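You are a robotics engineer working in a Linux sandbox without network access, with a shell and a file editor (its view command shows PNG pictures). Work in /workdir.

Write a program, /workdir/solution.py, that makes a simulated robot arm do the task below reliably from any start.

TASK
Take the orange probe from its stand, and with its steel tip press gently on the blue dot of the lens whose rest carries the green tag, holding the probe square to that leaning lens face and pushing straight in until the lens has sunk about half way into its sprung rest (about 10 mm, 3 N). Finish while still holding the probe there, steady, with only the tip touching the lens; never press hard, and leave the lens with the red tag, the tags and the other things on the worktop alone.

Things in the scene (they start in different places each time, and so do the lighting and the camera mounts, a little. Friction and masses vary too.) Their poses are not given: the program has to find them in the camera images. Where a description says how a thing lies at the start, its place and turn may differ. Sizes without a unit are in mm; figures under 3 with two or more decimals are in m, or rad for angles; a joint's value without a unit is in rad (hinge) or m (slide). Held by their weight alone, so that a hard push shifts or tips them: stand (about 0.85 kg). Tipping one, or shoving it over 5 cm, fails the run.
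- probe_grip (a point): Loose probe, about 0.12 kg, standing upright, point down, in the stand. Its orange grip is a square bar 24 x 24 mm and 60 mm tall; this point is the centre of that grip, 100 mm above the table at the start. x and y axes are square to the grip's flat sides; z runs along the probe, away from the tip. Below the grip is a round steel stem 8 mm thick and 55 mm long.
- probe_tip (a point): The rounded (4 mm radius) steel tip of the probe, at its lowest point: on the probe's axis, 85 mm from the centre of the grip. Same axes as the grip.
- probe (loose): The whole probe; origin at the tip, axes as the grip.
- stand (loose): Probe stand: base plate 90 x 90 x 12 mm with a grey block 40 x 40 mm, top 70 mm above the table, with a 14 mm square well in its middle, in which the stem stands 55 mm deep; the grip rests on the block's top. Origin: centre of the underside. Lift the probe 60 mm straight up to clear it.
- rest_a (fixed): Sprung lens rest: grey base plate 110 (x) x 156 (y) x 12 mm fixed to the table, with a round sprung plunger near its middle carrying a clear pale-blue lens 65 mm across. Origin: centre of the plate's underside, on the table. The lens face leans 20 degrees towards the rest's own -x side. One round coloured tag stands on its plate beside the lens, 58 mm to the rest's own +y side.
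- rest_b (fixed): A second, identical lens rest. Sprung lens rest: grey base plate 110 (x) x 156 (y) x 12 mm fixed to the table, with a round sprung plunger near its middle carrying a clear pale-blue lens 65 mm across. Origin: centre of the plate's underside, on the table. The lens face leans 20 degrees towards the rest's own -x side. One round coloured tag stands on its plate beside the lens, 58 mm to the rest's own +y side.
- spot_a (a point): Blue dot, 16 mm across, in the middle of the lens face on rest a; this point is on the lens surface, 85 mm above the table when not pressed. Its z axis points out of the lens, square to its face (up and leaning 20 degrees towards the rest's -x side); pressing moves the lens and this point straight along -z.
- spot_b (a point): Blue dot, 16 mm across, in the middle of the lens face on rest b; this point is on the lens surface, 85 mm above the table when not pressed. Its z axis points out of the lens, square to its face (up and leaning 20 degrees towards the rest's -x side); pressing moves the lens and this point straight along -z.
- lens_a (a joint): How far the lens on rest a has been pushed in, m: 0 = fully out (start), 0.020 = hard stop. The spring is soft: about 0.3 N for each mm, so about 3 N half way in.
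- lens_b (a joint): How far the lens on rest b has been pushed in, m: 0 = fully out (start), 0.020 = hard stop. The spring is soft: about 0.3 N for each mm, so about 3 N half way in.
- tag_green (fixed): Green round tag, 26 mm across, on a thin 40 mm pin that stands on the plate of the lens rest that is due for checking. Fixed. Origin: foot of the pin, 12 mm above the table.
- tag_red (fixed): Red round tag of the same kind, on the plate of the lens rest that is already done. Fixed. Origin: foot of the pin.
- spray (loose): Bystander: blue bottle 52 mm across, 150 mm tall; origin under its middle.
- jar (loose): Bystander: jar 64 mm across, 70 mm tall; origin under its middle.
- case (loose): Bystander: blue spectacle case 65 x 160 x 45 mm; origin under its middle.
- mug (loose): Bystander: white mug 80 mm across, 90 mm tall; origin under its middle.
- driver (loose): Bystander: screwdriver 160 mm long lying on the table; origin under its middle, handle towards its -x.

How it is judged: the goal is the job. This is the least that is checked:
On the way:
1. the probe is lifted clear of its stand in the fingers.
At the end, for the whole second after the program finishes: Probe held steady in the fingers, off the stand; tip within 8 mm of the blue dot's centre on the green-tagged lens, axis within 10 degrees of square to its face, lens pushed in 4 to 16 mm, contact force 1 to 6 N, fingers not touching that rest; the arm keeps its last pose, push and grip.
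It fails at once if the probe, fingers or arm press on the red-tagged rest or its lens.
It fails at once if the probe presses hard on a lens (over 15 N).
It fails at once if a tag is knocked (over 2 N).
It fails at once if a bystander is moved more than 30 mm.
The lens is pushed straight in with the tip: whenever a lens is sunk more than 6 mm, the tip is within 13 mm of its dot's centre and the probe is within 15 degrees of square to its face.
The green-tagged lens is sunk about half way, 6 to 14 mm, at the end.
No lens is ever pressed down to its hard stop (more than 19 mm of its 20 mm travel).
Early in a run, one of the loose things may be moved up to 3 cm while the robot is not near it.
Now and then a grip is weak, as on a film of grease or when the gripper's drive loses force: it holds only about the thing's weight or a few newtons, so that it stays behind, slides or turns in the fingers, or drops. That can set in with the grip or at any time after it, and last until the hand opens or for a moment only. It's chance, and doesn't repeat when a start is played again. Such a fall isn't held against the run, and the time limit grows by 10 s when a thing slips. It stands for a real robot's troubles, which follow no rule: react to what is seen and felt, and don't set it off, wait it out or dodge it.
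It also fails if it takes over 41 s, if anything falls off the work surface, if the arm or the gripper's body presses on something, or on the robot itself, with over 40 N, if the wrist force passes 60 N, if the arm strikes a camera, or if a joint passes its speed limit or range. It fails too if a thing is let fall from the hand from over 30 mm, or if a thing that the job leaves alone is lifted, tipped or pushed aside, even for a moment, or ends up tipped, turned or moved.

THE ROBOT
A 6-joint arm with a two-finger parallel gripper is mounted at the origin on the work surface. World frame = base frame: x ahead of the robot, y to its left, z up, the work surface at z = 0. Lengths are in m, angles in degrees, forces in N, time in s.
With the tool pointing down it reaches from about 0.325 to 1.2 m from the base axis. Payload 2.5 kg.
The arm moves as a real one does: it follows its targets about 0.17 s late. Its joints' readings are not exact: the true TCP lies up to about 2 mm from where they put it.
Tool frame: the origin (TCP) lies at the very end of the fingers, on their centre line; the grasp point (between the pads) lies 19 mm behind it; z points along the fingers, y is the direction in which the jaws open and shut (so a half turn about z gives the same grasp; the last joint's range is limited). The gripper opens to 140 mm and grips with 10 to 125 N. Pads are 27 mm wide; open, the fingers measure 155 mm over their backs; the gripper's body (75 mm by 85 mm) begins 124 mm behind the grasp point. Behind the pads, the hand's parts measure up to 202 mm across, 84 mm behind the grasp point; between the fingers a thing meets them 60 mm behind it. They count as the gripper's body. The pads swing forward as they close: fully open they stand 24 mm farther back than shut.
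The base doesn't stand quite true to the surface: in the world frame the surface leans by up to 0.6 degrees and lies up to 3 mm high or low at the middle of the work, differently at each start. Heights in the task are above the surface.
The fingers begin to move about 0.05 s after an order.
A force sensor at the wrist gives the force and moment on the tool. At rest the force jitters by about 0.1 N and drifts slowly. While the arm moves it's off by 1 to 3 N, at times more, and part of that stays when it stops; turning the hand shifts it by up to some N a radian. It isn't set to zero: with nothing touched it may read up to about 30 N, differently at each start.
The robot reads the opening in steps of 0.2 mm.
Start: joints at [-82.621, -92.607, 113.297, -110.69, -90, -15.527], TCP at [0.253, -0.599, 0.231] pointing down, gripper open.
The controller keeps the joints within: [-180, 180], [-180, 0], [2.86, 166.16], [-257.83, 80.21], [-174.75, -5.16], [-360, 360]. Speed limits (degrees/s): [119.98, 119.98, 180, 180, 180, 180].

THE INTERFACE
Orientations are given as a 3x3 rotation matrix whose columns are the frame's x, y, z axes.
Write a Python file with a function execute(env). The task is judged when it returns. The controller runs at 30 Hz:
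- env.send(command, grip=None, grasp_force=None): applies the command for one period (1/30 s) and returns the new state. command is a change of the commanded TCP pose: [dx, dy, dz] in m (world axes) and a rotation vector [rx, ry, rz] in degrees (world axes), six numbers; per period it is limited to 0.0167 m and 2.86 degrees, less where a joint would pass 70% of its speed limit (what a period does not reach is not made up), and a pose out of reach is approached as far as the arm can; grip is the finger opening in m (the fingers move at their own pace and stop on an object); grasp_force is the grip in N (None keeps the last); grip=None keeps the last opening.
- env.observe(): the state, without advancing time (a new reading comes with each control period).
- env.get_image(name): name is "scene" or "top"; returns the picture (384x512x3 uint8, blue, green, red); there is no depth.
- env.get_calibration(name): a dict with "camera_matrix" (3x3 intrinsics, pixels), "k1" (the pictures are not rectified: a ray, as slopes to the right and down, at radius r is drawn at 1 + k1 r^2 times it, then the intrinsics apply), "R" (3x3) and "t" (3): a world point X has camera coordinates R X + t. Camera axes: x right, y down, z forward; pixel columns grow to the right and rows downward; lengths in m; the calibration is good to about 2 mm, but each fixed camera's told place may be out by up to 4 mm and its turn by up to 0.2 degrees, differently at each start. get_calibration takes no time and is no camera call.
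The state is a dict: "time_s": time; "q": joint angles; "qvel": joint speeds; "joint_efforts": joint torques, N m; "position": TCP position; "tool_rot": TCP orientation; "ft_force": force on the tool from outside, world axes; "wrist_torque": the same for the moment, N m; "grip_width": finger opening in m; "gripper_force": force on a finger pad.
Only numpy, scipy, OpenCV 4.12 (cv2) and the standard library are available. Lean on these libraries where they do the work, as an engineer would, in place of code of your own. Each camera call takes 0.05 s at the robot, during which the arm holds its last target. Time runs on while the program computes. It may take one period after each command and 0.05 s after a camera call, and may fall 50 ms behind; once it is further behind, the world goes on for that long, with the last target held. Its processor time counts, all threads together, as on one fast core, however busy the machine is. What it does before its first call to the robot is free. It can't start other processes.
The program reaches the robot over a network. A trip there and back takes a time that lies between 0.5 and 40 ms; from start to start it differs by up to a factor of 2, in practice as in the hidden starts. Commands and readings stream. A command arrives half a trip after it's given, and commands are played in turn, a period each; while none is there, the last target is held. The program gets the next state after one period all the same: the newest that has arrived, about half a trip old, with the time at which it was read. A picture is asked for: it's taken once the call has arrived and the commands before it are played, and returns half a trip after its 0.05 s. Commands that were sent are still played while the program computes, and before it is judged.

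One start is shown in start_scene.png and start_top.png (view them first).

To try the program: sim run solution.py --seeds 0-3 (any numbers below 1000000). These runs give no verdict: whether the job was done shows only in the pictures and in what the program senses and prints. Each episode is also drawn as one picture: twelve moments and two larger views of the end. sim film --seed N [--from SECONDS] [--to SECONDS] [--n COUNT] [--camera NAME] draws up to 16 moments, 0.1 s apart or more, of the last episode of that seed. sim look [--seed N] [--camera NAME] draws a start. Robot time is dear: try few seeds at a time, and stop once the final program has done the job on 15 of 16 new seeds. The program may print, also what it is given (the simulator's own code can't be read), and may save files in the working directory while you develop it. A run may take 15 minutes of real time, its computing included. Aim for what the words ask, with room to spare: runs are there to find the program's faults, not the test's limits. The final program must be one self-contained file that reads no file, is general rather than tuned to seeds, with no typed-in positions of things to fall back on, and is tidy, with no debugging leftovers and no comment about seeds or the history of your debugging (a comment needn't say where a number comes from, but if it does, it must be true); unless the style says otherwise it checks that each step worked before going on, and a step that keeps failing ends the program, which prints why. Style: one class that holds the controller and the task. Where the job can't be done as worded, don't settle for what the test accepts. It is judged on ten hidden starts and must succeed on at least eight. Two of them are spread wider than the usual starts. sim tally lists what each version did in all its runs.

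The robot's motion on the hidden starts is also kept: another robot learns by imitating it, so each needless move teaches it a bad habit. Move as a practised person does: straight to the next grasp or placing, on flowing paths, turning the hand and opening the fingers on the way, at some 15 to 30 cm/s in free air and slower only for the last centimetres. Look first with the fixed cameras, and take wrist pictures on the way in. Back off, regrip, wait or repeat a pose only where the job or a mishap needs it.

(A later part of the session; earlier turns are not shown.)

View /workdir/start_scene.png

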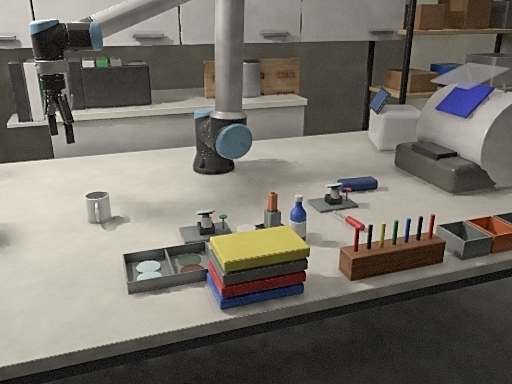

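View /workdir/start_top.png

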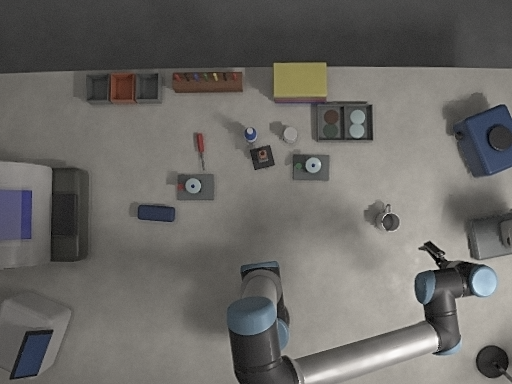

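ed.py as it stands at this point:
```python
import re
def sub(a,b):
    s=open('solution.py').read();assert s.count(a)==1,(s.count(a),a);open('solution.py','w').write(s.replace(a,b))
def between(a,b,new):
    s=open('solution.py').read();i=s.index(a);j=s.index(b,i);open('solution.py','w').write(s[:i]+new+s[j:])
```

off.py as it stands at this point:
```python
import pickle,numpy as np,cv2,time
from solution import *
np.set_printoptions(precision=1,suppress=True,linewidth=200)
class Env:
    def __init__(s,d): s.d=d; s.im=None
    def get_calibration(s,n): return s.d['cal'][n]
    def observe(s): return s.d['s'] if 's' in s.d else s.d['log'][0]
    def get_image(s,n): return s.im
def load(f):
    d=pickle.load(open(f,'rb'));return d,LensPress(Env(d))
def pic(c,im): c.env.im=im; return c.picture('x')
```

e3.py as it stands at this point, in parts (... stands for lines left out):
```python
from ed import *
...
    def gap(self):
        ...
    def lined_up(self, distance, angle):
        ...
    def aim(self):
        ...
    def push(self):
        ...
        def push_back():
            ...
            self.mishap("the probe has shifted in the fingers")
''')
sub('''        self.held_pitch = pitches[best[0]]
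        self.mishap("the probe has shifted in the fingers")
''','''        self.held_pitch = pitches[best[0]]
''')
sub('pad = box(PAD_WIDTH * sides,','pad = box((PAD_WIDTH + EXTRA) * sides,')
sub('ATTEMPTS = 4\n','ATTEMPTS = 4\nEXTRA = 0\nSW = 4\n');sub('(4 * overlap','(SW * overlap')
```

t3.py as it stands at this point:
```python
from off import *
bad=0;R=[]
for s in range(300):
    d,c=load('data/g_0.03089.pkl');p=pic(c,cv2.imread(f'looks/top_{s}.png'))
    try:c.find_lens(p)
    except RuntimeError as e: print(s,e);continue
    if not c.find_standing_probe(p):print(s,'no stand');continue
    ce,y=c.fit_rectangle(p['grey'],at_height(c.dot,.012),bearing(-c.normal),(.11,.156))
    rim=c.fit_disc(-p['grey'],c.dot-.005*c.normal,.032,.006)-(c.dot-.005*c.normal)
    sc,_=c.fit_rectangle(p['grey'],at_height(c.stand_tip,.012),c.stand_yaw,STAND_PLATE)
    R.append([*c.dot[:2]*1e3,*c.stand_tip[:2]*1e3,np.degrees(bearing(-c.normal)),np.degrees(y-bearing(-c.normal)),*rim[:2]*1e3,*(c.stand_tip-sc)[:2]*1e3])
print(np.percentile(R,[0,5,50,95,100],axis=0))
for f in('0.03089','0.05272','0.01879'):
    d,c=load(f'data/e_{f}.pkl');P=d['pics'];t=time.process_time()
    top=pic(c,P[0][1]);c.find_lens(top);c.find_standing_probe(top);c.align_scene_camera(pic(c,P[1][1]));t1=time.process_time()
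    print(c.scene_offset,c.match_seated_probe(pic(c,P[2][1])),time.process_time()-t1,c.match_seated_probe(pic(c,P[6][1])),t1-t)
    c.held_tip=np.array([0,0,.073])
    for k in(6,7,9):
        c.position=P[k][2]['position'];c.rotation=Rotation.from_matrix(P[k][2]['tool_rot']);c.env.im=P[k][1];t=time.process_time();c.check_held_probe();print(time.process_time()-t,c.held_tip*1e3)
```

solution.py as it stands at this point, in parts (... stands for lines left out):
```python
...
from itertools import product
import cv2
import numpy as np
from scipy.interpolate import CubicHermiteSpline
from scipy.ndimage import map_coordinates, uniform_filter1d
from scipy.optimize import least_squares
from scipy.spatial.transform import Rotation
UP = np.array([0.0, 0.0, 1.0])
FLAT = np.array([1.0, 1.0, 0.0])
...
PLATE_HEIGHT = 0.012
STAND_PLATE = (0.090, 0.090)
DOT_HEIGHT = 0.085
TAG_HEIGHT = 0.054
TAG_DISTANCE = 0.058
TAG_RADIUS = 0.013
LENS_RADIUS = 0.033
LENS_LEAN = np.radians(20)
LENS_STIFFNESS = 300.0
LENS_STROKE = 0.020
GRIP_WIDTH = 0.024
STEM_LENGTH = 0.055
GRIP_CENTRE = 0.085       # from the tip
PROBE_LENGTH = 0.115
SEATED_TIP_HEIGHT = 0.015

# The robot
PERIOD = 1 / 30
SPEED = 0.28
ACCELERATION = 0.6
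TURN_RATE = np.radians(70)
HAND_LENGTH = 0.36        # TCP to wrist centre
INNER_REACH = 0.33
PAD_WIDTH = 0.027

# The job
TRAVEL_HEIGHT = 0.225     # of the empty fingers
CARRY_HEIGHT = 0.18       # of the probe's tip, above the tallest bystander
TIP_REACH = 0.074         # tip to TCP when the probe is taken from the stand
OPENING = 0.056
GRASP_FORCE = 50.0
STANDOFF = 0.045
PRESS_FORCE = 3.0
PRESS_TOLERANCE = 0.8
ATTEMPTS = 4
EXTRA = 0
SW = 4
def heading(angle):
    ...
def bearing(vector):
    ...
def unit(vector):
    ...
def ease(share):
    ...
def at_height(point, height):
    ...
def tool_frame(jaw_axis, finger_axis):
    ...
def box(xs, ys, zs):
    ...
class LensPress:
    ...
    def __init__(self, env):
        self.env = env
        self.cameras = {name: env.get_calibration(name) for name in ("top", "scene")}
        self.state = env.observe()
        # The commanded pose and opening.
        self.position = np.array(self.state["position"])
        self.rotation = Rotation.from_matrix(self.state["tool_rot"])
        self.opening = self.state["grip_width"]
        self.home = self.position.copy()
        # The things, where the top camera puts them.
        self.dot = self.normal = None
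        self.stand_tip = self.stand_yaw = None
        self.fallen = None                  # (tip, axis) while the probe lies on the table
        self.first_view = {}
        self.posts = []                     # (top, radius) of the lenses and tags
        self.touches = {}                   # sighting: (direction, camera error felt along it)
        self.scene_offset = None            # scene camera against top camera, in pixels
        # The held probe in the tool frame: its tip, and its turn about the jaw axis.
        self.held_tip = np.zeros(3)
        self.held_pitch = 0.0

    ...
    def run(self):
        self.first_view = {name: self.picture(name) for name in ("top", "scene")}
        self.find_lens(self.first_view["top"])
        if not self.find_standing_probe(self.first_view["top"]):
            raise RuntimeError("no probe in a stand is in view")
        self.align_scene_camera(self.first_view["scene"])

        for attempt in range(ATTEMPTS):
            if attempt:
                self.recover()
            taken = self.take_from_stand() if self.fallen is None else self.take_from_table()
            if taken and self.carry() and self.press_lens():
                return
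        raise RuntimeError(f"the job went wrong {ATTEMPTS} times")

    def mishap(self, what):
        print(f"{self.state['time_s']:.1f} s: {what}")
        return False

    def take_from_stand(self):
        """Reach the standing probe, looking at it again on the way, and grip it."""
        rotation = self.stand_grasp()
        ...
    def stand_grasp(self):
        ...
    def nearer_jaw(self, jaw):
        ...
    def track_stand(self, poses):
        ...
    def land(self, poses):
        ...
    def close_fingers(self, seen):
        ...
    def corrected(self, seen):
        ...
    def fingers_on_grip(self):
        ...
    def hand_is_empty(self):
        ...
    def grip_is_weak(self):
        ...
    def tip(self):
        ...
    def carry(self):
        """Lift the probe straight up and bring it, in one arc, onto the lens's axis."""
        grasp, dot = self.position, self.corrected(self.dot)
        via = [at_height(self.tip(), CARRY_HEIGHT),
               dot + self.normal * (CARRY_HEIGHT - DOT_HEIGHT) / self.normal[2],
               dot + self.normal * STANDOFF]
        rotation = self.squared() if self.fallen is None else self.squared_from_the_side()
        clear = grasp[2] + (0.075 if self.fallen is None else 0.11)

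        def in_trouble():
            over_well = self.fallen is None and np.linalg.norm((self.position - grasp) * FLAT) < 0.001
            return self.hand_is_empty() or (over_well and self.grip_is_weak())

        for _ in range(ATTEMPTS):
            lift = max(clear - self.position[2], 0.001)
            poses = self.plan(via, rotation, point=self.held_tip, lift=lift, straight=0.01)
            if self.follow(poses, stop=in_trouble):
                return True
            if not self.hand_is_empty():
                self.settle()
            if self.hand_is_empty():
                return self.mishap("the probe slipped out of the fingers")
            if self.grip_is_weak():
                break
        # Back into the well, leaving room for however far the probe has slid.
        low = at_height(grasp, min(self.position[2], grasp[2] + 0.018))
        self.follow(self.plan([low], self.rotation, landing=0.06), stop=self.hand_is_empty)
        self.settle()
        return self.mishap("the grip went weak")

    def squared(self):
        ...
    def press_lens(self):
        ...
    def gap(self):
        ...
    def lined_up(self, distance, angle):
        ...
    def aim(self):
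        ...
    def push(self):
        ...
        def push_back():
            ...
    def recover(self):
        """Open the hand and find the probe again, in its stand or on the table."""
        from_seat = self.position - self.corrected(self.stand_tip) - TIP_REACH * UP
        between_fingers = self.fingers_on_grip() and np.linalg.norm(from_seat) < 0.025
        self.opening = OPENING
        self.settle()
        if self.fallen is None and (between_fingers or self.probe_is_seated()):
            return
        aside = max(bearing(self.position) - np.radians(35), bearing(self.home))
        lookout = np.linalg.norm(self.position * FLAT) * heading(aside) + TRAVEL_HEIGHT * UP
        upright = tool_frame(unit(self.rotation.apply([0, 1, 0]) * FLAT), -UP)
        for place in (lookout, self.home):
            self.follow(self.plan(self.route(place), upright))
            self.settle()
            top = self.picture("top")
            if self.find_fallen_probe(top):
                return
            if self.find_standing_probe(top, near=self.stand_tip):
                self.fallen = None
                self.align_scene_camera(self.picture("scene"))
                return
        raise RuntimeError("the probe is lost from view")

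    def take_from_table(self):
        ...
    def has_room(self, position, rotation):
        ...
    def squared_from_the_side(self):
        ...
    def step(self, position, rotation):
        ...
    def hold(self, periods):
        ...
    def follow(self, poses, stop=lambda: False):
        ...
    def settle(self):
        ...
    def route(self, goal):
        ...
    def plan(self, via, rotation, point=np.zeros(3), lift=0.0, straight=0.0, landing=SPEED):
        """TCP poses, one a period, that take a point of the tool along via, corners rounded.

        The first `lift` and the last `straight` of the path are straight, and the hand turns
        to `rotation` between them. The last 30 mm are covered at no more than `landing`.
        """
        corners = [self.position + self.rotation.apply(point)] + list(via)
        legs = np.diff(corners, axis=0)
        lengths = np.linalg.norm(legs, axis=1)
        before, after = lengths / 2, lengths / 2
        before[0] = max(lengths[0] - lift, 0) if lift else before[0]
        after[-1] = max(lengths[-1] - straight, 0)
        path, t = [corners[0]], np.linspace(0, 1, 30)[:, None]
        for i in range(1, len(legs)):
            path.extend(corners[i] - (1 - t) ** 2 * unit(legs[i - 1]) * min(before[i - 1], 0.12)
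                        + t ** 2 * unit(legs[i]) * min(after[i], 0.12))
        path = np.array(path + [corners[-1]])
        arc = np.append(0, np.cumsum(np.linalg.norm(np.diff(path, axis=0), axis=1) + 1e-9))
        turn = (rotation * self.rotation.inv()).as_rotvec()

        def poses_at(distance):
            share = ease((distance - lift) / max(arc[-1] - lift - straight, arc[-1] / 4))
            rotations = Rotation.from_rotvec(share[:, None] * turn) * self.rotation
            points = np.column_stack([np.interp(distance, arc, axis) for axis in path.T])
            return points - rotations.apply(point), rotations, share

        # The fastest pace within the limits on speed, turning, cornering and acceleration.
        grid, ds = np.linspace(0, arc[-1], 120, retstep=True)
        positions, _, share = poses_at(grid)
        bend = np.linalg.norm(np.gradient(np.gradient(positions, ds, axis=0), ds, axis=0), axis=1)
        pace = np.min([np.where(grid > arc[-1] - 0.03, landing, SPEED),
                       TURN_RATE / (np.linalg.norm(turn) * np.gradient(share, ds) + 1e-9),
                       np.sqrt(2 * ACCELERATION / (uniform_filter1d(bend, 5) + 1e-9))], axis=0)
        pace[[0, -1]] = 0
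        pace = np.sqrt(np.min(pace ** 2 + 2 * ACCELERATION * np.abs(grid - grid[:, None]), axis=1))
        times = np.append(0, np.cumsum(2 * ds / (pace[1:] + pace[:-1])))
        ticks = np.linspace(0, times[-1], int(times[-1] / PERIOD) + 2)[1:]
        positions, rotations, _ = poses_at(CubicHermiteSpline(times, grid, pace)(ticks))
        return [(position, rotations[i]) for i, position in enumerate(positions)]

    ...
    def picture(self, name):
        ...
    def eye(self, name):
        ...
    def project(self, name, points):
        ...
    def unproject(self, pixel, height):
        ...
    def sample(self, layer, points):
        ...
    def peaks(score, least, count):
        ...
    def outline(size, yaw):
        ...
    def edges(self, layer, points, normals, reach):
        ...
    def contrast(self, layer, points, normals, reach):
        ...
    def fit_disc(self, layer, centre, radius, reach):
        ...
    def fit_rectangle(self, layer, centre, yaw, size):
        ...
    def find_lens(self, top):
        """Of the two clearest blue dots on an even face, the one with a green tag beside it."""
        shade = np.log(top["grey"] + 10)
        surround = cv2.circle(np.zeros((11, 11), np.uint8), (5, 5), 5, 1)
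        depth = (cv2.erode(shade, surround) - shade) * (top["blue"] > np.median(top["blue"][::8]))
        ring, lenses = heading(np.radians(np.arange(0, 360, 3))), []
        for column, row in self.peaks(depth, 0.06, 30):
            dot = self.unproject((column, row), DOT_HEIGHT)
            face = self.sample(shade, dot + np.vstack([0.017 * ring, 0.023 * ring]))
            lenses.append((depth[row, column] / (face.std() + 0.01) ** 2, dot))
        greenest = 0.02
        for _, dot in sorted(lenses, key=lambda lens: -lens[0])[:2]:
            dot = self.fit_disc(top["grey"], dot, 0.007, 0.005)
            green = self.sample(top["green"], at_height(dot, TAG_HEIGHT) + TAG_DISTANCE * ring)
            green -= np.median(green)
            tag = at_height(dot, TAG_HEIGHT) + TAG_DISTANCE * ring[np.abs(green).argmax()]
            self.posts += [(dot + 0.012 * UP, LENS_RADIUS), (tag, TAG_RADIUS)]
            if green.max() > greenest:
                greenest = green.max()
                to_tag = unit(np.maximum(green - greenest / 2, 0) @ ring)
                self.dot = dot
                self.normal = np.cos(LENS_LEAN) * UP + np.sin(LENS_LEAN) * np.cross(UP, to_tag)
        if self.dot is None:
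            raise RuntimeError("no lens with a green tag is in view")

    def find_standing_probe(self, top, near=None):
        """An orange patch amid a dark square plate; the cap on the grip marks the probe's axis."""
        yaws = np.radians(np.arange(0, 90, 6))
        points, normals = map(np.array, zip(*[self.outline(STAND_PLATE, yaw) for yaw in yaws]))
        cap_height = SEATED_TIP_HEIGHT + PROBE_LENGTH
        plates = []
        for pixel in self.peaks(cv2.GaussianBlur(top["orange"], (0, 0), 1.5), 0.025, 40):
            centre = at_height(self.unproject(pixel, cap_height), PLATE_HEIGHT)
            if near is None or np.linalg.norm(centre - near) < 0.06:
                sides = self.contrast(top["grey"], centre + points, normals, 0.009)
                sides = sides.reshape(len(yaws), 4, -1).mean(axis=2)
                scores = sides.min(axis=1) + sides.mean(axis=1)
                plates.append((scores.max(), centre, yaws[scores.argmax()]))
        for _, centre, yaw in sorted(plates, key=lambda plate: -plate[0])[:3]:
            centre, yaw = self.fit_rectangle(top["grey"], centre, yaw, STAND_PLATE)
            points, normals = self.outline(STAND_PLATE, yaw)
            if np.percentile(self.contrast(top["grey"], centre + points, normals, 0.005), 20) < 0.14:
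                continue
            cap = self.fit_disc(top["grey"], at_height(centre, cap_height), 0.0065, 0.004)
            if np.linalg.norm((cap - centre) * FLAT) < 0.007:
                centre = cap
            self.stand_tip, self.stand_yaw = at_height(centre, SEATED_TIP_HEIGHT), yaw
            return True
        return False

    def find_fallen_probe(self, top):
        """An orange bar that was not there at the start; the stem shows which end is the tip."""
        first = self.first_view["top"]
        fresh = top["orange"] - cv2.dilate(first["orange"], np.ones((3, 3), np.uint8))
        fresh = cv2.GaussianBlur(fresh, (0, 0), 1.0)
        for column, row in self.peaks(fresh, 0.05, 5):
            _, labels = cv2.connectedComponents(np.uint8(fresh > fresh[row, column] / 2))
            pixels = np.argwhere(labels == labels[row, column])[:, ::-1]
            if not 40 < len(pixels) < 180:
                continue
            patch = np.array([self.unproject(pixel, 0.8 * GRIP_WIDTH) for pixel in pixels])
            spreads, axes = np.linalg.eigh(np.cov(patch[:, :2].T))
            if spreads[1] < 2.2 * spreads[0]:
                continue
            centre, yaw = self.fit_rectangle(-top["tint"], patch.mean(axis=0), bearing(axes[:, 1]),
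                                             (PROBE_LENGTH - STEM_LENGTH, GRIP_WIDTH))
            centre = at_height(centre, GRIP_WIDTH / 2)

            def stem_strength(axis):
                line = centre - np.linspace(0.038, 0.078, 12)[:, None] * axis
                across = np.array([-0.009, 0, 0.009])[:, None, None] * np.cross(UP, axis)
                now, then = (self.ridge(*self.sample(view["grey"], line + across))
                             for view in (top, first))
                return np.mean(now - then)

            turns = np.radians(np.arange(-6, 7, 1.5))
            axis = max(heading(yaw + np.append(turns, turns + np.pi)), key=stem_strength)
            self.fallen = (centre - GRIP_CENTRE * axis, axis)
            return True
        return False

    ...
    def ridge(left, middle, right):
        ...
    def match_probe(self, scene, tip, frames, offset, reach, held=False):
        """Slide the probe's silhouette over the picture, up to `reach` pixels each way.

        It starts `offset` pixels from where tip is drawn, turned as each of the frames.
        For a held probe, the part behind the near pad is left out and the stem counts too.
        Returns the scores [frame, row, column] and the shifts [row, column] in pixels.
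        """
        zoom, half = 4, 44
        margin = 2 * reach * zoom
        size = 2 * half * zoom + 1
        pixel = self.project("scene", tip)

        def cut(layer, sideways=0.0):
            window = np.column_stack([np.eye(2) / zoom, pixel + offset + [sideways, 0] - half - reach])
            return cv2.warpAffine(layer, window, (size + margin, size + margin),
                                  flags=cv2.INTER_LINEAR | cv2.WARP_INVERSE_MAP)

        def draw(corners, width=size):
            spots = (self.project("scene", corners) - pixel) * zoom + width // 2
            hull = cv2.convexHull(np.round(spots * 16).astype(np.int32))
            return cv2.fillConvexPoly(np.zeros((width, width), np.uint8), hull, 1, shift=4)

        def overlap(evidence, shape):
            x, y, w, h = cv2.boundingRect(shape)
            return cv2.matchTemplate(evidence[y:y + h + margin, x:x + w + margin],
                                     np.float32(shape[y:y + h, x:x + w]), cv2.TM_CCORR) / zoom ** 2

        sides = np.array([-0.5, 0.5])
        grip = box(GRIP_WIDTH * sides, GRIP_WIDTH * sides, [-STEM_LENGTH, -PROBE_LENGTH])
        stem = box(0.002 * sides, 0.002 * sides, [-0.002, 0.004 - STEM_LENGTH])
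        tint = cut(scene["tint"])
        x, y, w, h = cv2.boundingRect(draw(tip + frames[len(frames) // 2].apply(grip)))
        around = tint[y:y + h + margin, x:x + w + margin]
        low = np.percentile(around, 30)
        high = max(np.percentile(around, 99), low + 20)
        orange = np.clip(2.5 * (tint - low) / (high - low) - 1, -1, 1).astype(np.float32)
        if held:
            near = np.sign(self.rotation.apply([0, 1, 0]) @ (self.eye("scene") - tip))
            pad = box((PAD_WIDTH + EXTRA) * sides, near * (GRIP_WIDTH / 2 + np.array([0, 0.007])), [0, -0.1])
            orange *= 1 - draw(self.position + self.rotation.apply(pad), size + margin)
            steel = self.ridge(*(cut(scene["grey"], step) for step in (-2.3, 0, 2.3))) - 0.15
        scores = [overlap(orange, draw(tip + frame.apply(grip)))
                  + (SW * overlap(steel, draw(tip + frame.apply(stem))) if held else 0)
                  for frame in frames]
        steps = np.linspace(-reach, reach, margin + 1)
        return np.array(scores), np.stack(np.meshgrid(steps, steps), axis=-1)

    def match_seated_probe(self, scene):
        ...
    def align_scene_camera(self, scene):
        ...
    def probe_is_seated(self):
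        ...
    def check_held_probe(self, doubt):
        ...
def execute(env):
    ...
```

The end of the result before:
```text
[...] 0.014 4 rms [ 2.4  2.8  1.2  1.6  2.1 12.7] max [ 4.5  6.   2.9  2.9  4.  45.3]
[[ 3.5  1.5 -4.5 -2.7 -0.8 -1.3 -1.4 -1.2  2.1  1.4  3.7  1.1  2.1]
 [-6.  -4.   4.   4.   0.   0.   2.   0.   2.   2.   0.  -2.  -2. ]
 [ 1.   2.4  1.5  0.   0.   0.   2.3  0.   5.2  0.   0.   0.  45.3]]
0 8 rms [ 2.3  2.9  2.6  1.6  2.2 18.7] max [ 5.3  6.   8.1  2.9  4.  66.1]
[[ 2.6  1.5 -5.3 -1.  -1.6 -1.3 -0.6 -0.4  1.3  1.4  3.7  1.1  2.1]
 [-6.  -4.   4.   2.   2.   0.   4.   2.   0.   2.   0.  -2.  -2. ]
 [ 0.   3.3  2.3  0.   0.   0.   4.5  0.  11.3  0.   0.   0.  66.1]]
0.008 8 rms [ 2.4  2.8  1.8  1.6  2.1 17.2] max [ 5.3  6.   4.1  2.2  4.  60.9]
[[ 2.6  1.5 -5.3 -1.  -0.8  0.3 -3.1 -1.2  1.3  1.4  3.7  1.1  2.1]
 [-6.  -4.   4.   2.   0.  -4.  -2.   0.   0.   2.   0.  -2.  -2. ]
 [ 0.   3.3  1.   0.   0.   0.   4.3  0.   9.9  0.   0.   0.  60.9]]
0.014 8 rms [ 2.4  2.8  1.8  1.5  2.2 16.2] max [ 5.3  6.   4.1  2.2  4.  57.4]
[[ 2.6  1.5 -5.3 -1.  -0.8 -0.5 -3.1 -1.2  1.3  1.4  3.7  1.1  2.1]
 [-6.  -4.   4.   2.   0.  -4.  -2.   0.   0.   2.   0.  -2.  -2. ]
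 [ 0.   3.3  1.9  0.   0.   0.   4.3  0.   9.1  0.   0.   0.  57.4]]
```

```bash
cd /workdir; cat > e4.py <<'E'
from ed import *
sub('EXTRA = 0\nSW = 4\n','');sub('(SW * overlap','(4 * overlap')
sub('''            pad = box((PAD_WIDTH + EXTRA) * sides, near * (GRIP_WIDTH / 2 + np.array([0, 0.007])), [0, -0.1])
''','''            faces = near * (GRIP_WIDTH / 2 + np.array([0, 0.007]))
            pad = box((PAD_WIDTH + 0.008) * sides, faces, [0, -0.1])
''')
between('        self.first_view = {name','        for attempt in','''        self.survey()
''')
sub('''    def mishap(self, what):
''','''    def survey(self):
        for _ in range(ATTEMPTS):
            top = self.first_view = self.picture("top")
            if self.find_lens(top) and self.find_standing_probe(top):
                self.align_scene_camera(self.picture("scene"))
                return
        missing = "lens with a green tag" if self.dot is None else "probe in a stand"
        raise RuntimeError(f"no {missing} is in view")

    def mishap(self, what):
''')
sub('self.first_view = {}','self.first_view = None')
sub('first = self.first_view["top"]','first = self.first_view')
sub('''        if self.dot is None:
            raise RuntimeError("no lens with a green tag is in view")
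''','''        return self.dot is not None
''')
sub('        greenest = 0.02\n','        greenest, self.posts = 0.02, []\n')
sub('''            if self.find_fallen_probe(top):
                return
''','')
sub('''                self.align_scene_camera(self.picture("scene"))
                return
        raise RuntimeError("the probe is lost''','''                self.align_scene_camera(self.picture("scene"))
                return
            if self.find_fallen_probe(top):
                return
        raise RuntimeError("the probe is lost''')
between('            if np.percentile(self.contrast(','            if np.linalg.norm((cap','''            edge = np.percentile(self.contrast(top["grey"], centre + points, normals, 0.005), 20)
            cap = at_height(centre, cap_height)
            if edge < 0.14 or self.sample(top["orange"], cap + 0.008 * normals).mean() < 0.025:
                continue
            cap = self.fit_disc(top["grey"], cap, 0.0065, 0.004)
''')
between('        grasp, dot = self.position','        rotation = self.squared() if','''        grasp, goal = self.position, self.corrected(self.dot) + STANDOFF * self.normal
        via = [at_height(self.tip(), CARRY_HEIGHT), at_height(goal, CARRY_HEIGHT), goal]
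''')
between('        positions, _, share = poses_at(grid)','        pace[[0, -1]]','''        positions, rotations, share = poses_at(grid)
        bend = np.linalg.norm(np.gradient(np.gradient(positions, ds, axis=0), ds, axis=0), axis=1)
        wrist = (positions - rotations.apply(HAND_LENGTH * UP)).T
        base = bearing(wrist) - np.arcsin(np.minimum(ARM_OFFSET / np.hypot(*wrist[:2]), 1))
        turning = np.maximum(np.linalg.norm(turn) * np.gradient(share, ds),
                             np.abs(np.gradient(base, ds)))
        pace = np.min([np.where(grid > arc[-1] - 0.03, landing, SPEED),
                       TURN_RATE / (turning + 1e-9),
                       np.sqrt(2 * ACCELERATION / np.maximum(uniform_filter1d(bend, 5), 1))], axis=0)
''')
sub('INNER_REACH = 0.33\n','ARM_OFFSET = 0.174        # of the wrist centre, sideways from the base axis\nINNER_REACH = 0.33\n')
E
python3 e4.py; sed -i 's/try:c.find_lens(p)/try:assert c.find_lens(p)/; /^for f in/,$d' t3.py; python3 t3.py
cat > t5.py <<'E'
from off import *
def dh(th,d,a,al):
    c,s,ca,sa=np.cos(th),np.sin(th),np.cos(al),np.sin(al);return np.array([[c,-s*ca,s*sa,a*c],[s,c*ca,-c*sa,a*s],[0,sa,ca,d],[0,0,0,1]])
def fk(q):
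    T=np.diag([-1.,-1,1,1]);F=[]
    for x in zip(q,[.1807,0,0,.17415,.11985,.11655+.243],[0,-.6127,-.57155,0,0,0],np.radians([90,0,0,90,-90,0])):F.append(T);T=T@dh(*x)
    F=np.array(F);z=F[:,:3,2];return T,np.c_[np.cross(z,T[:3,3]-F[:,:3,3]),z].T
rng=np.random.default_rng(0);lo=np.array([-180,-180,2.86,-257.8,-174.7,-360]);hi=np.array([180,0,166.16,80.2,-5.16,360])
for mode in('stand','table'):
  R=[];no=0
  for k in range(90):
    d,c=load('data/g_0.03089.pkl');Q=[np.radians(d['s']['q'])]
    def step(p,r):
        q=Q[-1]
        assert np.linalg.norm(p-c.position)<.016
        for _ in range(2):T,J=fk(q);q=q+np.linalg.solve(J,np.r_[p-T[:3,3],(r*Rotation.from_matrix(T[:3,:3].T)).as_rotvec()])
        Q.append(q);c.position,c.rotation=p,r;c.state=dict(c.state,position=p,grip_width=.024,gripper_force=50)
    c.step=step;c.track_stand=lambda p:p
    U=lambda:np.array([rng.choice([.37,.74,rng.uniform(.37,.74)]),rng.uniform(-.47,.47),0])
    c.dot=U()+.085*UP;c.stand_tip=U()+.015*UP;c.stand_yaw=rng.uniform(0,1.57);c.normal=np.cos(LENS_LEAN)*UP-np.sin(LENS_LEAN)*heading(rng.uniform(-.5,.5))
    if np.linalg.norm(c.dot-c.stand_tip)<.16:continue
    try:
        if mode=='table':c.fallen=(U()+.012*UP,heading(rng.uniform(0,6.28)));c.take_from_table()
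        else:c.take_from_stand()
    except RuntimeError:no+=1;continue
    c.carry();Q=np.degrees(Q);sp=(abs(np.diff(Q,axis=0))*30/[120,120,180,180,180,180]).max(0);m=np.minimum(Q-lo,hi-Q).min(0)
    R.append(np.r_[sp*100,m,len(Q)/30])
    if sp.max()>.68 or m.min()<5:print(mode,c.dot*100,c.stand_tip*100,sp*100,m)
  R=np.array(R);print(mode,len(R),'no room',no,'speed%',R[:,:6].max(0),'margin',R[:,6:12].min(0),'T',R[:,12].max())
E
python3 t5.py
```

```text
[[ 399.3 -403.3  375.5 -406.9  -19.4   -1.8   -0.5   -1.3   -4.2   -3.9]
 [ 435.2 -340.8  439.5 -340.9  -15.4   -1.    -0.    -0.7   -3.    -3. ]
 [ 534.4   13.3  546.4  -17.2   -2.2    0.3    0.8    0.1   -0.8   -0.7]
 [ 645.   328.2  648.3  309.6   15.7    1.4    1.9    0.9    1.3    1.4]
 [ 684.5  378.6  695.9  381.5   17.7    2.7    2.3    1.2    2.6    2.8]]
stand [ 74.  -43.1   8.5] [37.  29.4  1.5] [  35.    20.2   11.9   20.3    5.4 1500. ] [ 97.4  58.8  27.2 128.1  68.  254.5]
stand [74.  40.9  8.5] [ 74.  -46.7   1.5] [  23.    15.6   10.4   14.4    5.6 1499.7] [ 97.4  66.2  52.  127.   68.9 254.5]
stand [64.  34.1  8.5] [ 37.  -18.8   1.5] [  36.2   22.    12.8   20.7    7.5 1500. ] [ 97.4  58.9  22.5 125.1  69.2 254.5]
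stand [37.  13.8  8.5] [ 59.8 -10.9   1.5] [  24.8   40.6   14.9   18.1    9.8 1499.9] [ 97.4  29.5  18.8 130.7  67.6 254.5]
stand [62.4 17.7  8.5] [ 74.  -34.3   1.5] [  26.1   18.2   13.9   15.3    5.5 1499.8] [ 97.4  71.1  32.5 118.4  79.6 254.5]
stand [74.  36.6  8.5] [ 74.  -13.4   1.5] [  22.7   15.     8.9   16.     6.1 1499.8] [ 97.4  76.5  48.8 119.8  74.8 254.5]
stand [ 74.  -10.2   8.5] [ 74.  -25.6   1.5] [  21.3   25.8   21.3   25.8    3.7 1499.8] [ 97.4  73.8  41.4 116.3  83.6 254.5]
stand [ 74.  -24.5   8.5] [ 69.4 -41.5   1.5] [  20.8   24.2   20.7   24.8    5.8 1499.7] [ 97.4  71.7  43.8 116.9  79.8 254.5]
stand [ 53.7 -25.3   8.5] [38.9 -9.   1.5] [  29.8   18.6   12.9   23.9    7.8 1500. ] [ 97.4  57.8  21.3 123.9  76.1 254.5]
stand [58.5 16.2  8.5] [37.  41.6  1.5] [  34.3   19.6   10.7   19.2    7.3 1500. ] [ 97.4  59.7  32.4 121.5  74.6 254.5]
stand [37.  19.8  8.5] [ 71.5 -36.2   1.5] [  35.3   28.2   15.1   15.3    5.4 1499.8] [ 97.4  35.7  18.2 134.2  70.4 254.5]
stand [72.8 34.2  8.5] [37.  43.   1.5] [  34.    19.6   10.7   19.     4.4 1500. ] [ 97.4  59.8  33.3 117.3  78.7 254.5]
stand [74.  -1.9  8.5] [45.6 28.4  1.5] [  37.    20.5   11.    19.5    3.  1500.1] [ 97.4  55.9  31.9 116.4  82.6 254.5]
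stand [74.  40.5  8.5] [74.  21.8  1.5] [  28.2   17.6    9.8   15.8   14.3 1499.9] [ 97.4  74.1  41.7 127.   68.9 254.5]
stand [37.  24.2  8.5] [37.  40.3  1.5] [  46.6   47.2   20.4   19.2   11.  1500. ] [ 97.4  42.6  18.7 131.   79.4 254.5]
stand [ 37.  -35.3   8.5] [37.   8.1  1.5] [  52.7   25.6   13.4   20.7   10.2 1500. ] [ 95.6  47.1  19.7 139.1  65.3 254.5]
stand [74.  -8.2  8.5] [37.  11.9  1.5] [  32.3   21.7   13.5   20.7    3.  1500. ] [ 97.4  57.   20.5 117.3  79.4 254.5]
stand [37.  32.7  8.5] [74.  -8.8  1.5] [  36.3   21.1   13.7   16.1    8.7 1499.8] [ 97.4  65.   31.  132.6  66.7 254.5]
stand [67.4 31.   8.5] [ 74.  -12.7   1.5] [  23.5   15.2   10.3   16.1    5.  1499.8] [ 97.4  76.6  41.  116.4  81.5 254.5]
stand [37.  44.8  8.5] [ 74.  -18.    1.5] [  35.3   18.8   12.2   16.     7.9 1499.8] [ 97.4  61.7  28.9 121.5  78.9 254.5]
stand [ 37.  -14.6   8.5] [ 74.  -17.3   1.5] [  50.7   36.1   19.2   24.8   11.  1499.8] [ 97.4  43.6  23.7 133.   65.2 254.5]
stand [37.  43.1  8.5] [71.3 23.3  1.5] [  30.6   20.5   13.6   16.     9.5 1499.9] [ 97.4  72.6  35.6 130.2  67.4 254.5]
stand [37.  20.2  8.5] [43.2 -9.8  1.5] [  54.4   28.1   12.3   20.7   10.7 1500. ] [ 97.4  39.   18.4 134.4  79.1 254.5]
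stand [58.4  2.4  8.5] [ 37.  -38.6   1.5] [  31.6   15.2   11.6   19.4    6.6 1499.9] [ 97.4  60.   27.1 124.6  73.6 254.5]
stand [74.  45.   8.5] [ 58.8 -16.9   1.5] [  23.9   16.5   10.1   18.2    4.3 1499.9] [ 97.4  79.   40.1 117.5  80.6 220.5]
stand [74.   9.6  8.5] [ 74.  -40.2   1.5] [  20.9   15.3   12.2   14.9    5.2 1499.7] [ 97.4  68.9  40.8 118.7  74.9 254.5]
stand [ 43.6 -41.1   8.5] [ 74.  -38.7   1.5] [  32.1   24.1   17.2   15.    12.4 1499.7] [ 97.4  69.5  40.2 135.4  65.1 246.5]
stand [74.  25.   8.5] [ 70.9 -35.    1.5] [  24.2   14.4    9.1   15.5    6.3 1499.8] [ 97.4  73.2  49.1 121.2  72.6 254.5]
stand [69.1 -0.3  8.5] [74.  16.3  1.5] [  31.6   28.9   21.8   19.4   11.8 1499.9] [ 97.4  75.4  36.3 121.5  73.5 254.5]
stand [54.  27.2  8.5] [74.   7.4  1.5] [  24.6   26.5   19.    16.1    4.2 1499.9] [ 97.4  68.5  28.7 121.   80.  242.8]
stand [ 74.  -29.8   8.5] [72.6 28.3  1.5] [  27.2   18.    10.3   15.6    7.3 1499.9] [ 97.4  72.1  40.4 129.7  67.  254.5]
stand [59.3 38.9  8.5] [74.  31.5  1.5] [  27.2   26.6   21.    20.7   11.4 1499.9] [ 97.4  71.9  40.3 121.   72.8 254.5]
stand [74.  -1.4  8.5] [52.6 35.5  1.5] [  34.3   20.2   10.    17.8    6.9 1500. ] [ 97.4  59.7  33.5 120.4  73.8 254.5]
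stand [74.  -8.7  8.5] [37.  23.   1.5] [  35.    18.8   12.6   20.6    1.9 1500. ] [ 97.4  58.4  24.1 116.3  82.5 254.5]
stand [37.  45.3  8.5] [68.2 -7.1  1.5] [  34.2   18.2   10.5   16.9    7.5 1499.9] [ 97.4  62.2  28.3 121.1  79.3 254.5]
stand [74.  38.9  8.5] [54.6 34.2  1.5] [  33.3   19.8    9.7   20.4    9.9 1500. ] [ 97.4  61.3  34.2 120.8  73.7 254.5]
stand [ 37.  -35.5   8.5] [74.  17.3  1.5] [  39.9   20.5   13.3   16.     8.  1499.9] [ 96.   63.1  34.5 133.   65.7 254.5]
stand [74.  19.9  8.5] [37.  30.6  1.5] [  34.6   18.7   11.9   20.2    4.4 1500. ] [ 97.4  59.1  27.9 117.7  78.  254.5]
stand [ 37.  -30.9   8.5] [74.  23.8  1.5] [  45.1   22.4   14.6   15.6    9.1 1499.9] [ 95.6  53.8  27.3 133.5  64.8 254.5]
stand [ 37.  -20.7   8.5] [44.1 34.1  1.5] [  57.7   26.6   10.7   19.1   11.3 1500.1] [ 97.4  35.4  21.8 130.9  65.1 254.5]
stand [70.3 18.4  8.5] [ 37.  -30.5   1.5] [  28.1   20.2   12.3   20.2    5.3 1500. ] [ 97.4  64.8  27.8 116.8  80.9 254.5]
stand [ 74.  -28.3   8.5] [ 56.  -44.7   1.5] [  20.7   12.7    9.1   16.4   14.4 1499.8] [ 97.4  79.5  50.8 131.1  66.5 254.5]
stand [ 37.  -26.1   8.5] [ 74.  -45.9   1.5] [  33.7   31.5   20.8   16.1    9.6 1499.7] [ 96.7  54.2  26.5 136.8  64.9 254.5]
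stand [ 60.9 -40.1   8.5] [74.   7.   1.5] [  28.3   16.4    8.9   16.     8.9 1499.9] [ 97.4  77.2  44.4 132.6  64.8 254.5]
stand [37.   8.5  8.5] [ 37.  -34.2   1.5] [  45.7   31.7   12.    20.     9.  1500. ] [ 97.4  24.7  18.1 131.9  67.7 254.5]
stand [ 37.  -24.5   8.5] [74.   8.   1.5] [  55.4   29.1   16.4   16.1   11.7 1499.9] [ 97.4  43.   21.1 132.6  66.6 254.5]
stand [74.   7.5  8.5] [37.  44.7  1.5] [  33.8   19.7   10.4   18.7    3.7 1500. ] [ 97.4  59.8  33.3 116.5  82.1 254.5]
stand [51.6 23.4  8.5] [37.  21.2  1.5] [  34.1   18.    12.6   31.8    8.  1500. ] [ 97.4  59.1  23.4 122.5  77.6 254.5]
stand [ 56.2 -43.2   8.5] [74.  41.8  1.5] [  28.8   18.6   12.5   14.7    6.4 1500. ] [ 97.4  68.3  38.9 136.   64.9 254.5]
stand [67.4 -3.1  8.5] [74.  17.   1.5] [  32.5   26.7   19.6   15.8   11.9 1499.9] [ 97.4  75.3  35.4 123.7  71.5 254.5]
stand [74.  30.3  8.5] [43.6 23.3  1.5] [  37.5   20.6   12.6   20.     3.9 1500.1] [ 97.4  55.2  29.1 117.3  78.8 254.5]
stand [51.7 41.2  8.5] [ 37.  -46.5   1.5] [  35.5   22.6   10.2   18.5    5.8 1499.8] [ 97.4  53.3  30.1 118.2  73.9 254.5]
stand [ 74.  -30.7   8.5] [58.7 43.1  1.5] [  32.7   19.6   10.4   16.4    6.5 1500. ] [ 97.4  62.   34.6 132.2  65.6 254.5]
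stand [56.5 26.1  8.5] [37.   7.3  1.5] [  30.3   23.1   13.4   24.5    3.4 1500. ] [ 97.4  55.8  19.6 119.4  82.2 254.5]
stand [65.1 11.7  8.5] [37.  10.7  1.5] [  32.    22.7   13.2   22.7    3.3 1500. ] [ 97.4  56.7  20.2 118.7  80.3 254.5]
stand [64.1 -3.5  8.5] [ 74.  -25.5   1.5] [  21.3   28.6   21.4   15.6    9.9 1499.8] [ 97.4  73.1  32.4 124.4  72.1 254.5]
stand [74.  16.1  8.5] [56.7 32.1  1.5] [  32.    19.4    9.7   21.6    2.8 1500. ] [ 97.4  63.   35.1 116.2  83.  254.5]
stand [ 37.  -10.6   8.5] [43.1 35.4  1.5] [  58.    29.3   10.7   19.1   13.  1500. ] [ 97.4  27.8  17.3 130.9  74.  254.5]
stand [37.  27.2  8.5] [ 74.  -29.    1.5] [  43.9   24.    15.2   15.4   10.  1499.8] [ 97.4  49.7  21.6 131.1  77.5 254.5]
stand [ 67.2 -39.9   8.5] [ 37.  -29.    1.5] [  19.8   20.9   14.4   20.4   11.8 1500. ] [ 97.4  69.2  27.  132.8  65.9 254.5]
stand [74.  16.5  8.5] [ 74.  -10.6   1.5] [  22.6   16.4   13.1   18.3    4.1 1499.8] [ 97.4  76.8  41.9 116.5  80.8 254.5]
stand [74.   4.3  8.5] [37.  10.4  1.5] [  32.    22.6   13.8   20.6    3.5 1500. ] [ 97.4  56.6  20.2 117.6  78.7 254.5]
stand [37.  32.2  8.5] [74.  35.3  1.5] [  27.6   26.3   19.7   15.2    7.7 1499.9] [ 97.4  64.   27.4 130.7  69.8 254.5]
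stand [ 74.  -29.8   8.5] [74.  37.4  1.5] [  27.9   18.4   11.8   15.     6.3 1499.9] [ 97.4  70.   39.5 124.6  69.7 254.5]
stand [56.1 14.3  8.5] [46.2 40.8  1.5] [  38.4   21.8   13.6   18.2    9.5 1500.1] [ 97.4  54.2  26.7 125.   76.  254.5]
stand [ 74.  -19.2   8.5] [ 37.  -33.6   1.5] [  18.6   17.5   12.    20.     6.5 1500. ] [ 97.4  71.8  29.5 119.4  74.4 254.5]
stand [ 37.  -16.5   8.5] [74.  -1.5  1.5] [  57.7   33.7   18.3   23.5   11.3 1499.9] [ 97.4  43.2  23.3 132.5  65.  254.5]
stand [ 74.  -32.7   8.5] [37.  -6.4  1.5] [  31.7   22.4   14.5   20.7    3.8 1500.1] [ 97.4  55.5  19.5 118.1  77.  254.5]
stand [ 37.  -17.3   8.5] [55.8  8.9  1.5] [  58.3   37.2   14.6   19.1   13.6 1500. ] [ 97.4  32.8  18.6 130.8  68.9 254.5]
stand [37.   6.4  8.5] [70.3 -4.9  1.5] [  23.7   46.4   20.    16.8    2.7 1499.9] [ 97.4  29.4  16.9 131.7  80.2 254.5]
stand [ 37.  -22.1   8.5] [ 74.  -21.6   1.5] [  51.    35.6   20.    21.6   11.3 1499.8] [ 97.4  45.6  23.1 133.3  64.9 254.5]
stand [ 74.  -31.    8.5] [ 42.5 -35.5   1.5] [  21.1   16.5   11.5   19.3    9.6 1499.9] [ 97.4  78.3  34.5 123.4  70.6 254.5]
stand [ 37.  -44.9   8.5] [50.9 -2.5  1.5] [  39.7   17.7   11.3   19.9   10.3 1500. ] [ 94.5  60.4  30.4 131.8  65.4 254.5]
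stand [45.2 40.1  8.5] [ 37.  -10.7   1.5] [  39.5   24.9   13.3   20.7    7.6 1500. ] [ 97.4  50.7  20.2 120.7  77.6 254.5]
stand [37.   7.7  8.5] [37.  27.8  1.5] [  44.7   36.7   14.2   20.3    7.7 1500. ] [ 97.4  36.1  17.5 133.4  78.4 254.5]
stand [37.  17.6  8.5] [ 74.  -36.2   1.5] [  43.7   25.2   16.8   15.1    9.5 1499.7] [ 97.4  49.9  22.2 135.   70.5 254.5]
stand [ 43.8 -11.4   8.5] [74.  -6.9  1.5] [  44.6   44.    22.3   16.2   11.4 1499.8] [ 97.4  42.8  19.9 132.6  70.  254.5]
stand [ 74.  -33.5   8.5] [37.  15.9  1.5] [  34.3   20.4   13.2   20.7    3.2 1500. ] [ 97.4  57.5  21.5 117.6  78.1 254.5]
stand [ 74.  -31.6   8.5] [ 62.5 -13.6   1.5] [  23.7   15.     9.7   17.6   14.6 1499.9] [ 97.4  79.5  42.8 128.6  67.5 254.5]
stand 79 no room 0 speed% [  58.3   47.2   22.3   31.8   14.6 1500.1] margin [ 94.5  24.7  16.9 116.2  64.8 220.5] T 9.333333333333334
table [ 74.  -44.6   8.5] [ 43.8 -24.3   1.5] [ 185.5  543.2  400.2  669.5  188.7 1500.1] [ 97.4  47.3  26.5 117.9  14.  250.6]
table [37.  28.8  8.5] [37.   9.6  1.5] [ 248.   169.6  158.2  194.7  156.2 1500. ] [ 97.4  50.9   8.1 111.1  73.4 219.7]
table [ 54.5 -30.7   8.5] [68.5 36.6  1.5] [  34.3  548.8  623.3  907.3   32.1 1508.7] [ 97.4  37.2  39.4 127.3  23.5 254.5]
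table [74.  43.5  8.5] [ 54.  -44.1   1.5] [ 495.7  102.1  174.   166.4  537.4 1499.8] [ 97.4  30.8  26.5 108.8  49.9 254.5]
table [ 66.4 -23.9   8.5] [37.  -2.3  1.5] [ 111.9  108.7  325.2  843.1  145.  1500. ] [ 97.4  55.3  24.4  69.2  27.  254.5]
table [ 42.7 -25.8   8.5] [74.  14.1  1.5] [ 419.4  175.8   85.1  373.   541.7 1500.1] [ 97.4  39.1  21.3 100.2  21.2 244. ]
table [37.  20.5  8.5] [37.  -0.1  1.5] [ 273.7  378.9  271.4  576.5  225.3 1500. ] [ 97.4  69.9  24.5 120.1  58.3 254.5]
table [74.  31.   8.5] [37.  20.4  1.5] [ 341.5  400.8  221.8  202.7  522.8 1499.8] [ 97.4  23.2  22.3 101.8  53.  254.5]
table [ 59.8 -10.8   8.5] [37.  24.6  1.5] [ 355.9  270.9  213.3  799.2  313.9 1500. ] [ 97.4  38.7  15.9  69.9  39.1 254.1]
table [74.   6.2  8.5] [74.  45.8  1.5] [ 380.9  149.3  246.6  421.9  463.4 1499.8] [ 97.4  44.6  30.6  98.8  44.3 254.5]
table [ 74.  -43.8   8.5] [37.  29.8  1.5] [ 620.5   64.5   50.3  199.5  509.2 1500. ] [ 97.4  58.6  22.4 120.7  15.6 254.5]
table [ 37.  -34.2   8.5] [ 64.7 -16.4   1.5] [ 149.2  471.7  530.1  773.2  240.  1499.8] [ 97.4  44.   38.2 127.2  17.  249.4]
table [74.  29.6  8.5] [37.  38.8  1.5] [ 325.9  178.7  138.9  403.   451.3 1499.8] [ 97.4  37.5  49.8 109.3  52.6 254.5]
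table [ 74.  -27.5   8.5] [ 59.6 -36.5   1.5] [ 311.1  427.3  351.4  557.1  358.2 1500. ] [ 97.4  47.8  29.6 121.1  30.7 254.5]
table [47.  41.4  8.5] [74.  -6.5  1.5] [ 903.5   55.6   44.4  344.7  421.2 1500. ] [ 97.4  52.4  10.4 127.1  59.4 254.5]
table [ 37.  -27.1   8.5] [52.1 46.6  1.5] [ 382.5   97.9   18.1  220.2  523.9 1499.9] [ 97.4  68.2  33.1 124.9  18.9 254.5]
table [37.  34.7  8.5] [37.   7.1  1.5] [ 350.1  348.3  245.2  339.5  494.1 1499.9] [ 97.4  56.7  35.9 124.   54.6 254.5]
table [74.  38.5  8.5] [37.  30.1  1.5] [   33.2 10219.4 14454.7  7636.6    22.7  1500.1] [  97.4 -316.5 -816.9 -244.9   67.2  254.5]
table [ 37.  -29.    8.5] [74.   4.6  1.5] [ 195.8  331.9  354.3  658.7  293.4 1499.9] [ 97.4  52.   41.  128.3  20.6 254.5]
table [37.  32.3  8.5] [74.  15.6  1.5] [ 428.8  195.2   16.2  103.   583.7 1499.9] [ 97.4  62.5  31.6 117.4  49.7 254.5]
table [ 37.  -23.4   8.5] [74.  -0.3  1.5] [ 423.9   66.4   39.1  124.7  549.4 1499.9] [ 97.4  72.4  30.  123.7  20.9 254.5]
table [74.  31.4  8.5] [ 65.3 -24.1   1.5] [ 117.6  373.4  289.5  808.7   89.7 1500.1] [ 97.4  28.1   8.9  59.2  66.  233.2]
table [51.  20.   8.5] [74.  32.2  1.5] [ 450.9  192.5   13.4  108.9  586.2 1500. ] [ 97.4  47.7  24.1 115.8  49.7 254.5]
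table [ 74.  -39.    8.5] [ 74.  -19.6   1.5] [ 344.9  157.6  106.1  358.8  469.6 1499.9] [ 97.4  58.9  49.9 124.8  17.7 254.5]
table [74.   4.8  8.5] [74.  24.8  1.5] [ 400.6  134.6   90.8  355.6  562.5 1499.9] [ 97.4  45.   36.6 102.6  51.1 254.5]
table [37.  38.4  8.5] [74.  -6.7  1.5] [  68.2   87.2  305.1  941.1   62.4 1499.8] [ 97.4  60.8  16.2  61.6  71.8 254.5]
table [74.  -1.6  8.5] [ 59.5 -24.2   1.5] [ 473.5  427.7  245.7  336.3  473.2 1500. ] [ 97.4  47.   26.8 120.6  52.9 254.5]
table [63.1 -5.6  8.5] [ 74.  -45.7   1.5] [ 692.4  197.1   46.9  370.7  394.4 1500. ] [ 97.4  58.   15.1 124.7  43.1 254.5]
table [ 39.9 -37.    8.5] [68.6  6.4  1.5] [ 173.9  474.3  492.9  744.9  275.5 1499.9] [ 97.4  47.   39.9 128.   15.8 243. ]
table [37.  -0.7  8.5] [ 74.  -12.1   1.5] [ 316.4  448.4  244.9  505.2  203.6 1500. ] [ 97.4  62.5  16.3 123.4  46.3 254.5]
table [ 57.9 -35.5   8.5] [60.8 30.4  1.5] [ 1541.9 10941.7   567.7  7597.5   837.   2448.6] [  78.4 -412.   -80.3 -443.2   19.2  142.6]
table [ 37.  -14.8   8.5] [61.2 40.9  1.5] [  75.7  505.1  419.1  724.5   93.8 1500. ] [ 97.4  63.2  32.3 118.2  37.3 254.5]
table [37.   5.6  8.5] [37.  33.5  1.5] [ 134.1  472.7  509.7  776.7  198.4 1499.8] [ 97.4  48.6  51.5 126.9  45.7 253.4]
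table [67.6 -6.   8.5] [74.  32.9  1.5] [ 420.4  376.8  246.6  348.5  471.7 1499.9] [ 97.4  41.5  34.  120.8  35.8 219.1]
table [61.7 21.2  8.5] [37.  32.1  1.5] [ 860.9  167.9  128.    86.7  636.1 1748.6] [ 77.6  53.1  15.3 121.1  52.3 155.6]
table [37.  10.6  8.5] [74.   0.4  1.5] [ 277.9  118.2  230.2  722.8  360.1 1500. ] [ 97.4  58.4  26.2  79.   59.9 254.5]
table [ 74.  -29.3   8.5] [74.  17.3  1.5] [ 293.8   54.4  224.7  667.4  436.4 1499.8] [ 97.4  53.9  40.2  85.1  27.2 254.5]
table [ 55.9 -24.1   8.5] [74.  -6.3  1.5] [  26.6  488.1  540.1  845.1   27.1 1499.9] [ 97.4  45.4  47.1 127.2  31.2 254.5]
table [68.8 -4.   8.5] [37.  29.7  1.5] [ 424.9  322.   178.4  225.3  527.5 1500. ] [ 97.4  52.9  28.8 121.5  48.  254.5]
table [45.   9.4  8.5] [ 42.5 -12.6   1.5] [ 630.4  366.9  113.9  603.2  502.6 1500. ] [ 97.4  40.8  11.3  87.2  53.  254.5]
table [ 74.  -17.7   8.5] [74.  25.2  1.5] [ 495.9  357.7  186.   235.5  519.5 1500. ] [ 97.4  47.8  26.  118.9  37.4 254.5]
table [54.9  6.3  8.5] [ 37.  -33.7   1.5] [ 241.4  430.7  439.1  619.3  388.8 1499.8] [ 97.4  47.8  52.7 125.4  43.1 233.5]
table [74.  -9.7  8.5] [ 74.  -28.1   1.5] [ 165.8  369.   343.7  658.5  181.1 1499.9] [ 97.4  45.4  37.6 117.7  38.2 254.5]
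table [ 54.4 -10.6   8.5] [74.  17.8  1.5] [ 379.   139.5   22.3  168.4  583.9 1500. ] [ 97.4  62.6  30.7 116.   39.3 254.5]
table [37.  45.9  8.5] [ 63.  -45.7   1.5] [  29.9  494.4  551.1  862.6   41.  1499.9] [ 97.4  43.   43.9 118.   68.2 253.6]
table [37.  43.9  8.5] [74.  -4.5  1.5] [ 390.1  179.6   40.2   32.4  582.9 1500. ] [ 97.4  61.7  30.5 123.5  49.8 254.5]
table [ 70.8 -22.5   8.5] [37.  23.3  1.5] [  84.6  441.   483.2  765.4  119.3 1499.7] [ 97.4  49.6  51.9 125.2  25.5 254.5]
table [49.4 11.   8.5] [71.6  4.3  1.5] [  50.9  482.   390.2  653.3   31.4 1499.9] [ 97.4  63.6  26.6 120.5  47.  254.5]
table [ 43.6 -34.7   8.5] [ 74.  -11.8   1.5] [ 359.9  211.8  102.6   97.2  565.6 1499.9] [ 97.4  60.6  33.1 126.6  15.9 254.5]
table [ 74.  -24.7   8.5] [74.  14.8  1.5] [ 369.1  182.6  210.9  806.8  358.2 1499.9] [ 97.4  48.5  11.5  68.9  30.4 254.5]
table [ 37.  -38.7   8.5] [37.  13.4  1.5] [ 414.1  212.    73.1   62.4  576.1 1500. ] [ 97.4  56.6  28.  123.4  10.7 212.7]
table [ 42.6 -45.8   8.5] [ 74.  -16.8   1.5] [ 325.6  233.7  189.2  486.3  381.3 1499.9] [ 97.4  69.9  33.8 110.4  12.5 254.5]
table [37.  30.8  8.5] [ 37.  -12.9   1.5] [  26.2  477.2  531.8  840.8   22.5 1499.9] [ 97.4  45.5  47.1 127.4  65.3 254.5]
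table [ 74.  -37.1   8.5] [74.  24.2  1.5] [ 379.9  212.1  103.3  104.4  567.6 1500. ] [ 97.4  55.5  28.  125.2  18.7 247.3]
table [ 37.  -37.3   8.5] [37.  -3.6  1.5] [  34.5  549.7  627.   904.5   58.9 1499.9] [ 97.4  36.9  39.1 130.8  14.7 254.5]
table [42.2 25.8  8.5] [74.  34.   1.5] [ 550.8  688.9  218.   184.9  574.1 1724.6] [ 97.4  52.   26.8 120.5  53.9 254.5]
table [ 54.  -17.8   8.5] [ 37.1 -11.9   1.5] [ 406.9  163.2   21.3  182.7  582.7 1499.9] [ 97.4  65.9  34.2 113.5  34.1 254.5]
table [ 74.  -24.7   8.5] [ 74.  -42.1   1.5] [ 670.8  511.    31.4  291.4  573.1 1500. ] [ 97.4  44.7  19.  112.6  31.3 254.5]
table [ 37.  -43.9   8.5] [ 74.  -43.2   1.5] [ 214.6  436.4  308.9  621.2  165.3 1500. ] [ 97.4  66.9  23.1 118.9   8.7 254.5]
table [51.7  1.3  8.5] [ 74.  -30.6   1.5] [ 571.   365.   135.5  112.4  551.1 1500. ] [ 97.4  52.1  24.4 120.8  51.6 254.5]
table [ 37.  -41.8   8.5] [ 57.4 -27.5   1.5] [ 343.5  438.6  229.9  485.9  218.  1500. ] [ 97.4  59.4  16.1 114.5   7.  254.5]
table [74.  -0.4  8.5] [ 74.  -22.3   1.5] [ 145.2  477.8  504.9  771.5  210.2 1499.8] [ 97.4  37.   50.4 120.4  50.9 252.6]
table [64.5 27.3  8.5] [37.  29.4  1.5] [ 336.8  492.5  360.5  547.5  306.4 1499.9] [ 97.4  37.8  25.6 115.3  55.1 242.1]
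table [37.  -1.8  8.5] [37.  40.1  1.5] [ 443.2   32.5  106.9   31.9  571.2 1499.9] [ 97.4  74.3  40.3 123.1  46.4 254.5]
table [74.   8.7  8.5] [70.5 25.5  1.5] [ 231.9  285.7  291.6  575.4  364.1 1499.9] [ 97.4  36.2  46.1 107.7  53.8 254.5]
table [69.3 -8.8  8.5] [37.  44.1  1.5] [ 166.8  179.6  293.9  830.4  173.9 1500. ] [ 97.4  47.2  20.7  66.4  43.7 254.5]
table [ 37.  -12.4   8.5] [58.7 46.6  1.5] [ 689.1  418.5   82.2   50.3  577.4 1500. ] [ 97.4  51.4  18.3 121.7  36.5 254.5]
table [ 37.  -16.9   8.5] [37.  18.9  1.5] [ 193.9  315.9  352.8  642.4  314.3 1499.7] [ 97.4  48.7  40.6 125.8  23.6 254.5]
table [37.  -8.6  8.5] [53.1 17.   1.5] [ 313.2   96.9  147.4  472.8  500.6 1500. ] [ 97.4  56.6  27.5  99.6  38.7 254.5]
table [ 47.6 -29.4   8.5] [51.1 15.   1.5] [ 591.8  478.3  152.3  813.3  382.7 1500. ] [ 97.4  36.5   6.   74.4  19.7 238.2]
table [57.5 -5.3  8.5] [39.1 38.8  1.5] [ 458.2  366.7  177.8  464.5  284.8 1500.1] [ 97.4  58.5  16.  123.5  43.3 254.5]
table [37.  44.2  8.5] [37.  21.2  1.5] [ 341.   283.4  211.6  512.5  342.1 1499.9] [ 93.3  59.6  26.8 120.8  53.9 254.5]
table [ 74.  -42.1   8.5] [37.9 27.   1.5] [ 328.1   76.2  312.6  643.8  418.6 1500. ] [ 97.4  55.7  31.4  84.2  10.1 254.5]
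table [73.  -8.8  8.5] [ 74.  -28.9   1.5] [ 320.3  327.3  250.9  348.3  495.3 1499.9] [ 97.4  47.5  37.3 125.3  46.  254.5]
table 74 no room 3 speed% [ 1541.9 10941.7 14454.7  7636.6   837.   2448.6] margin [  77.6 -412.  -816.9 -443.2    7.   142.6] T 11.533333333333333
```

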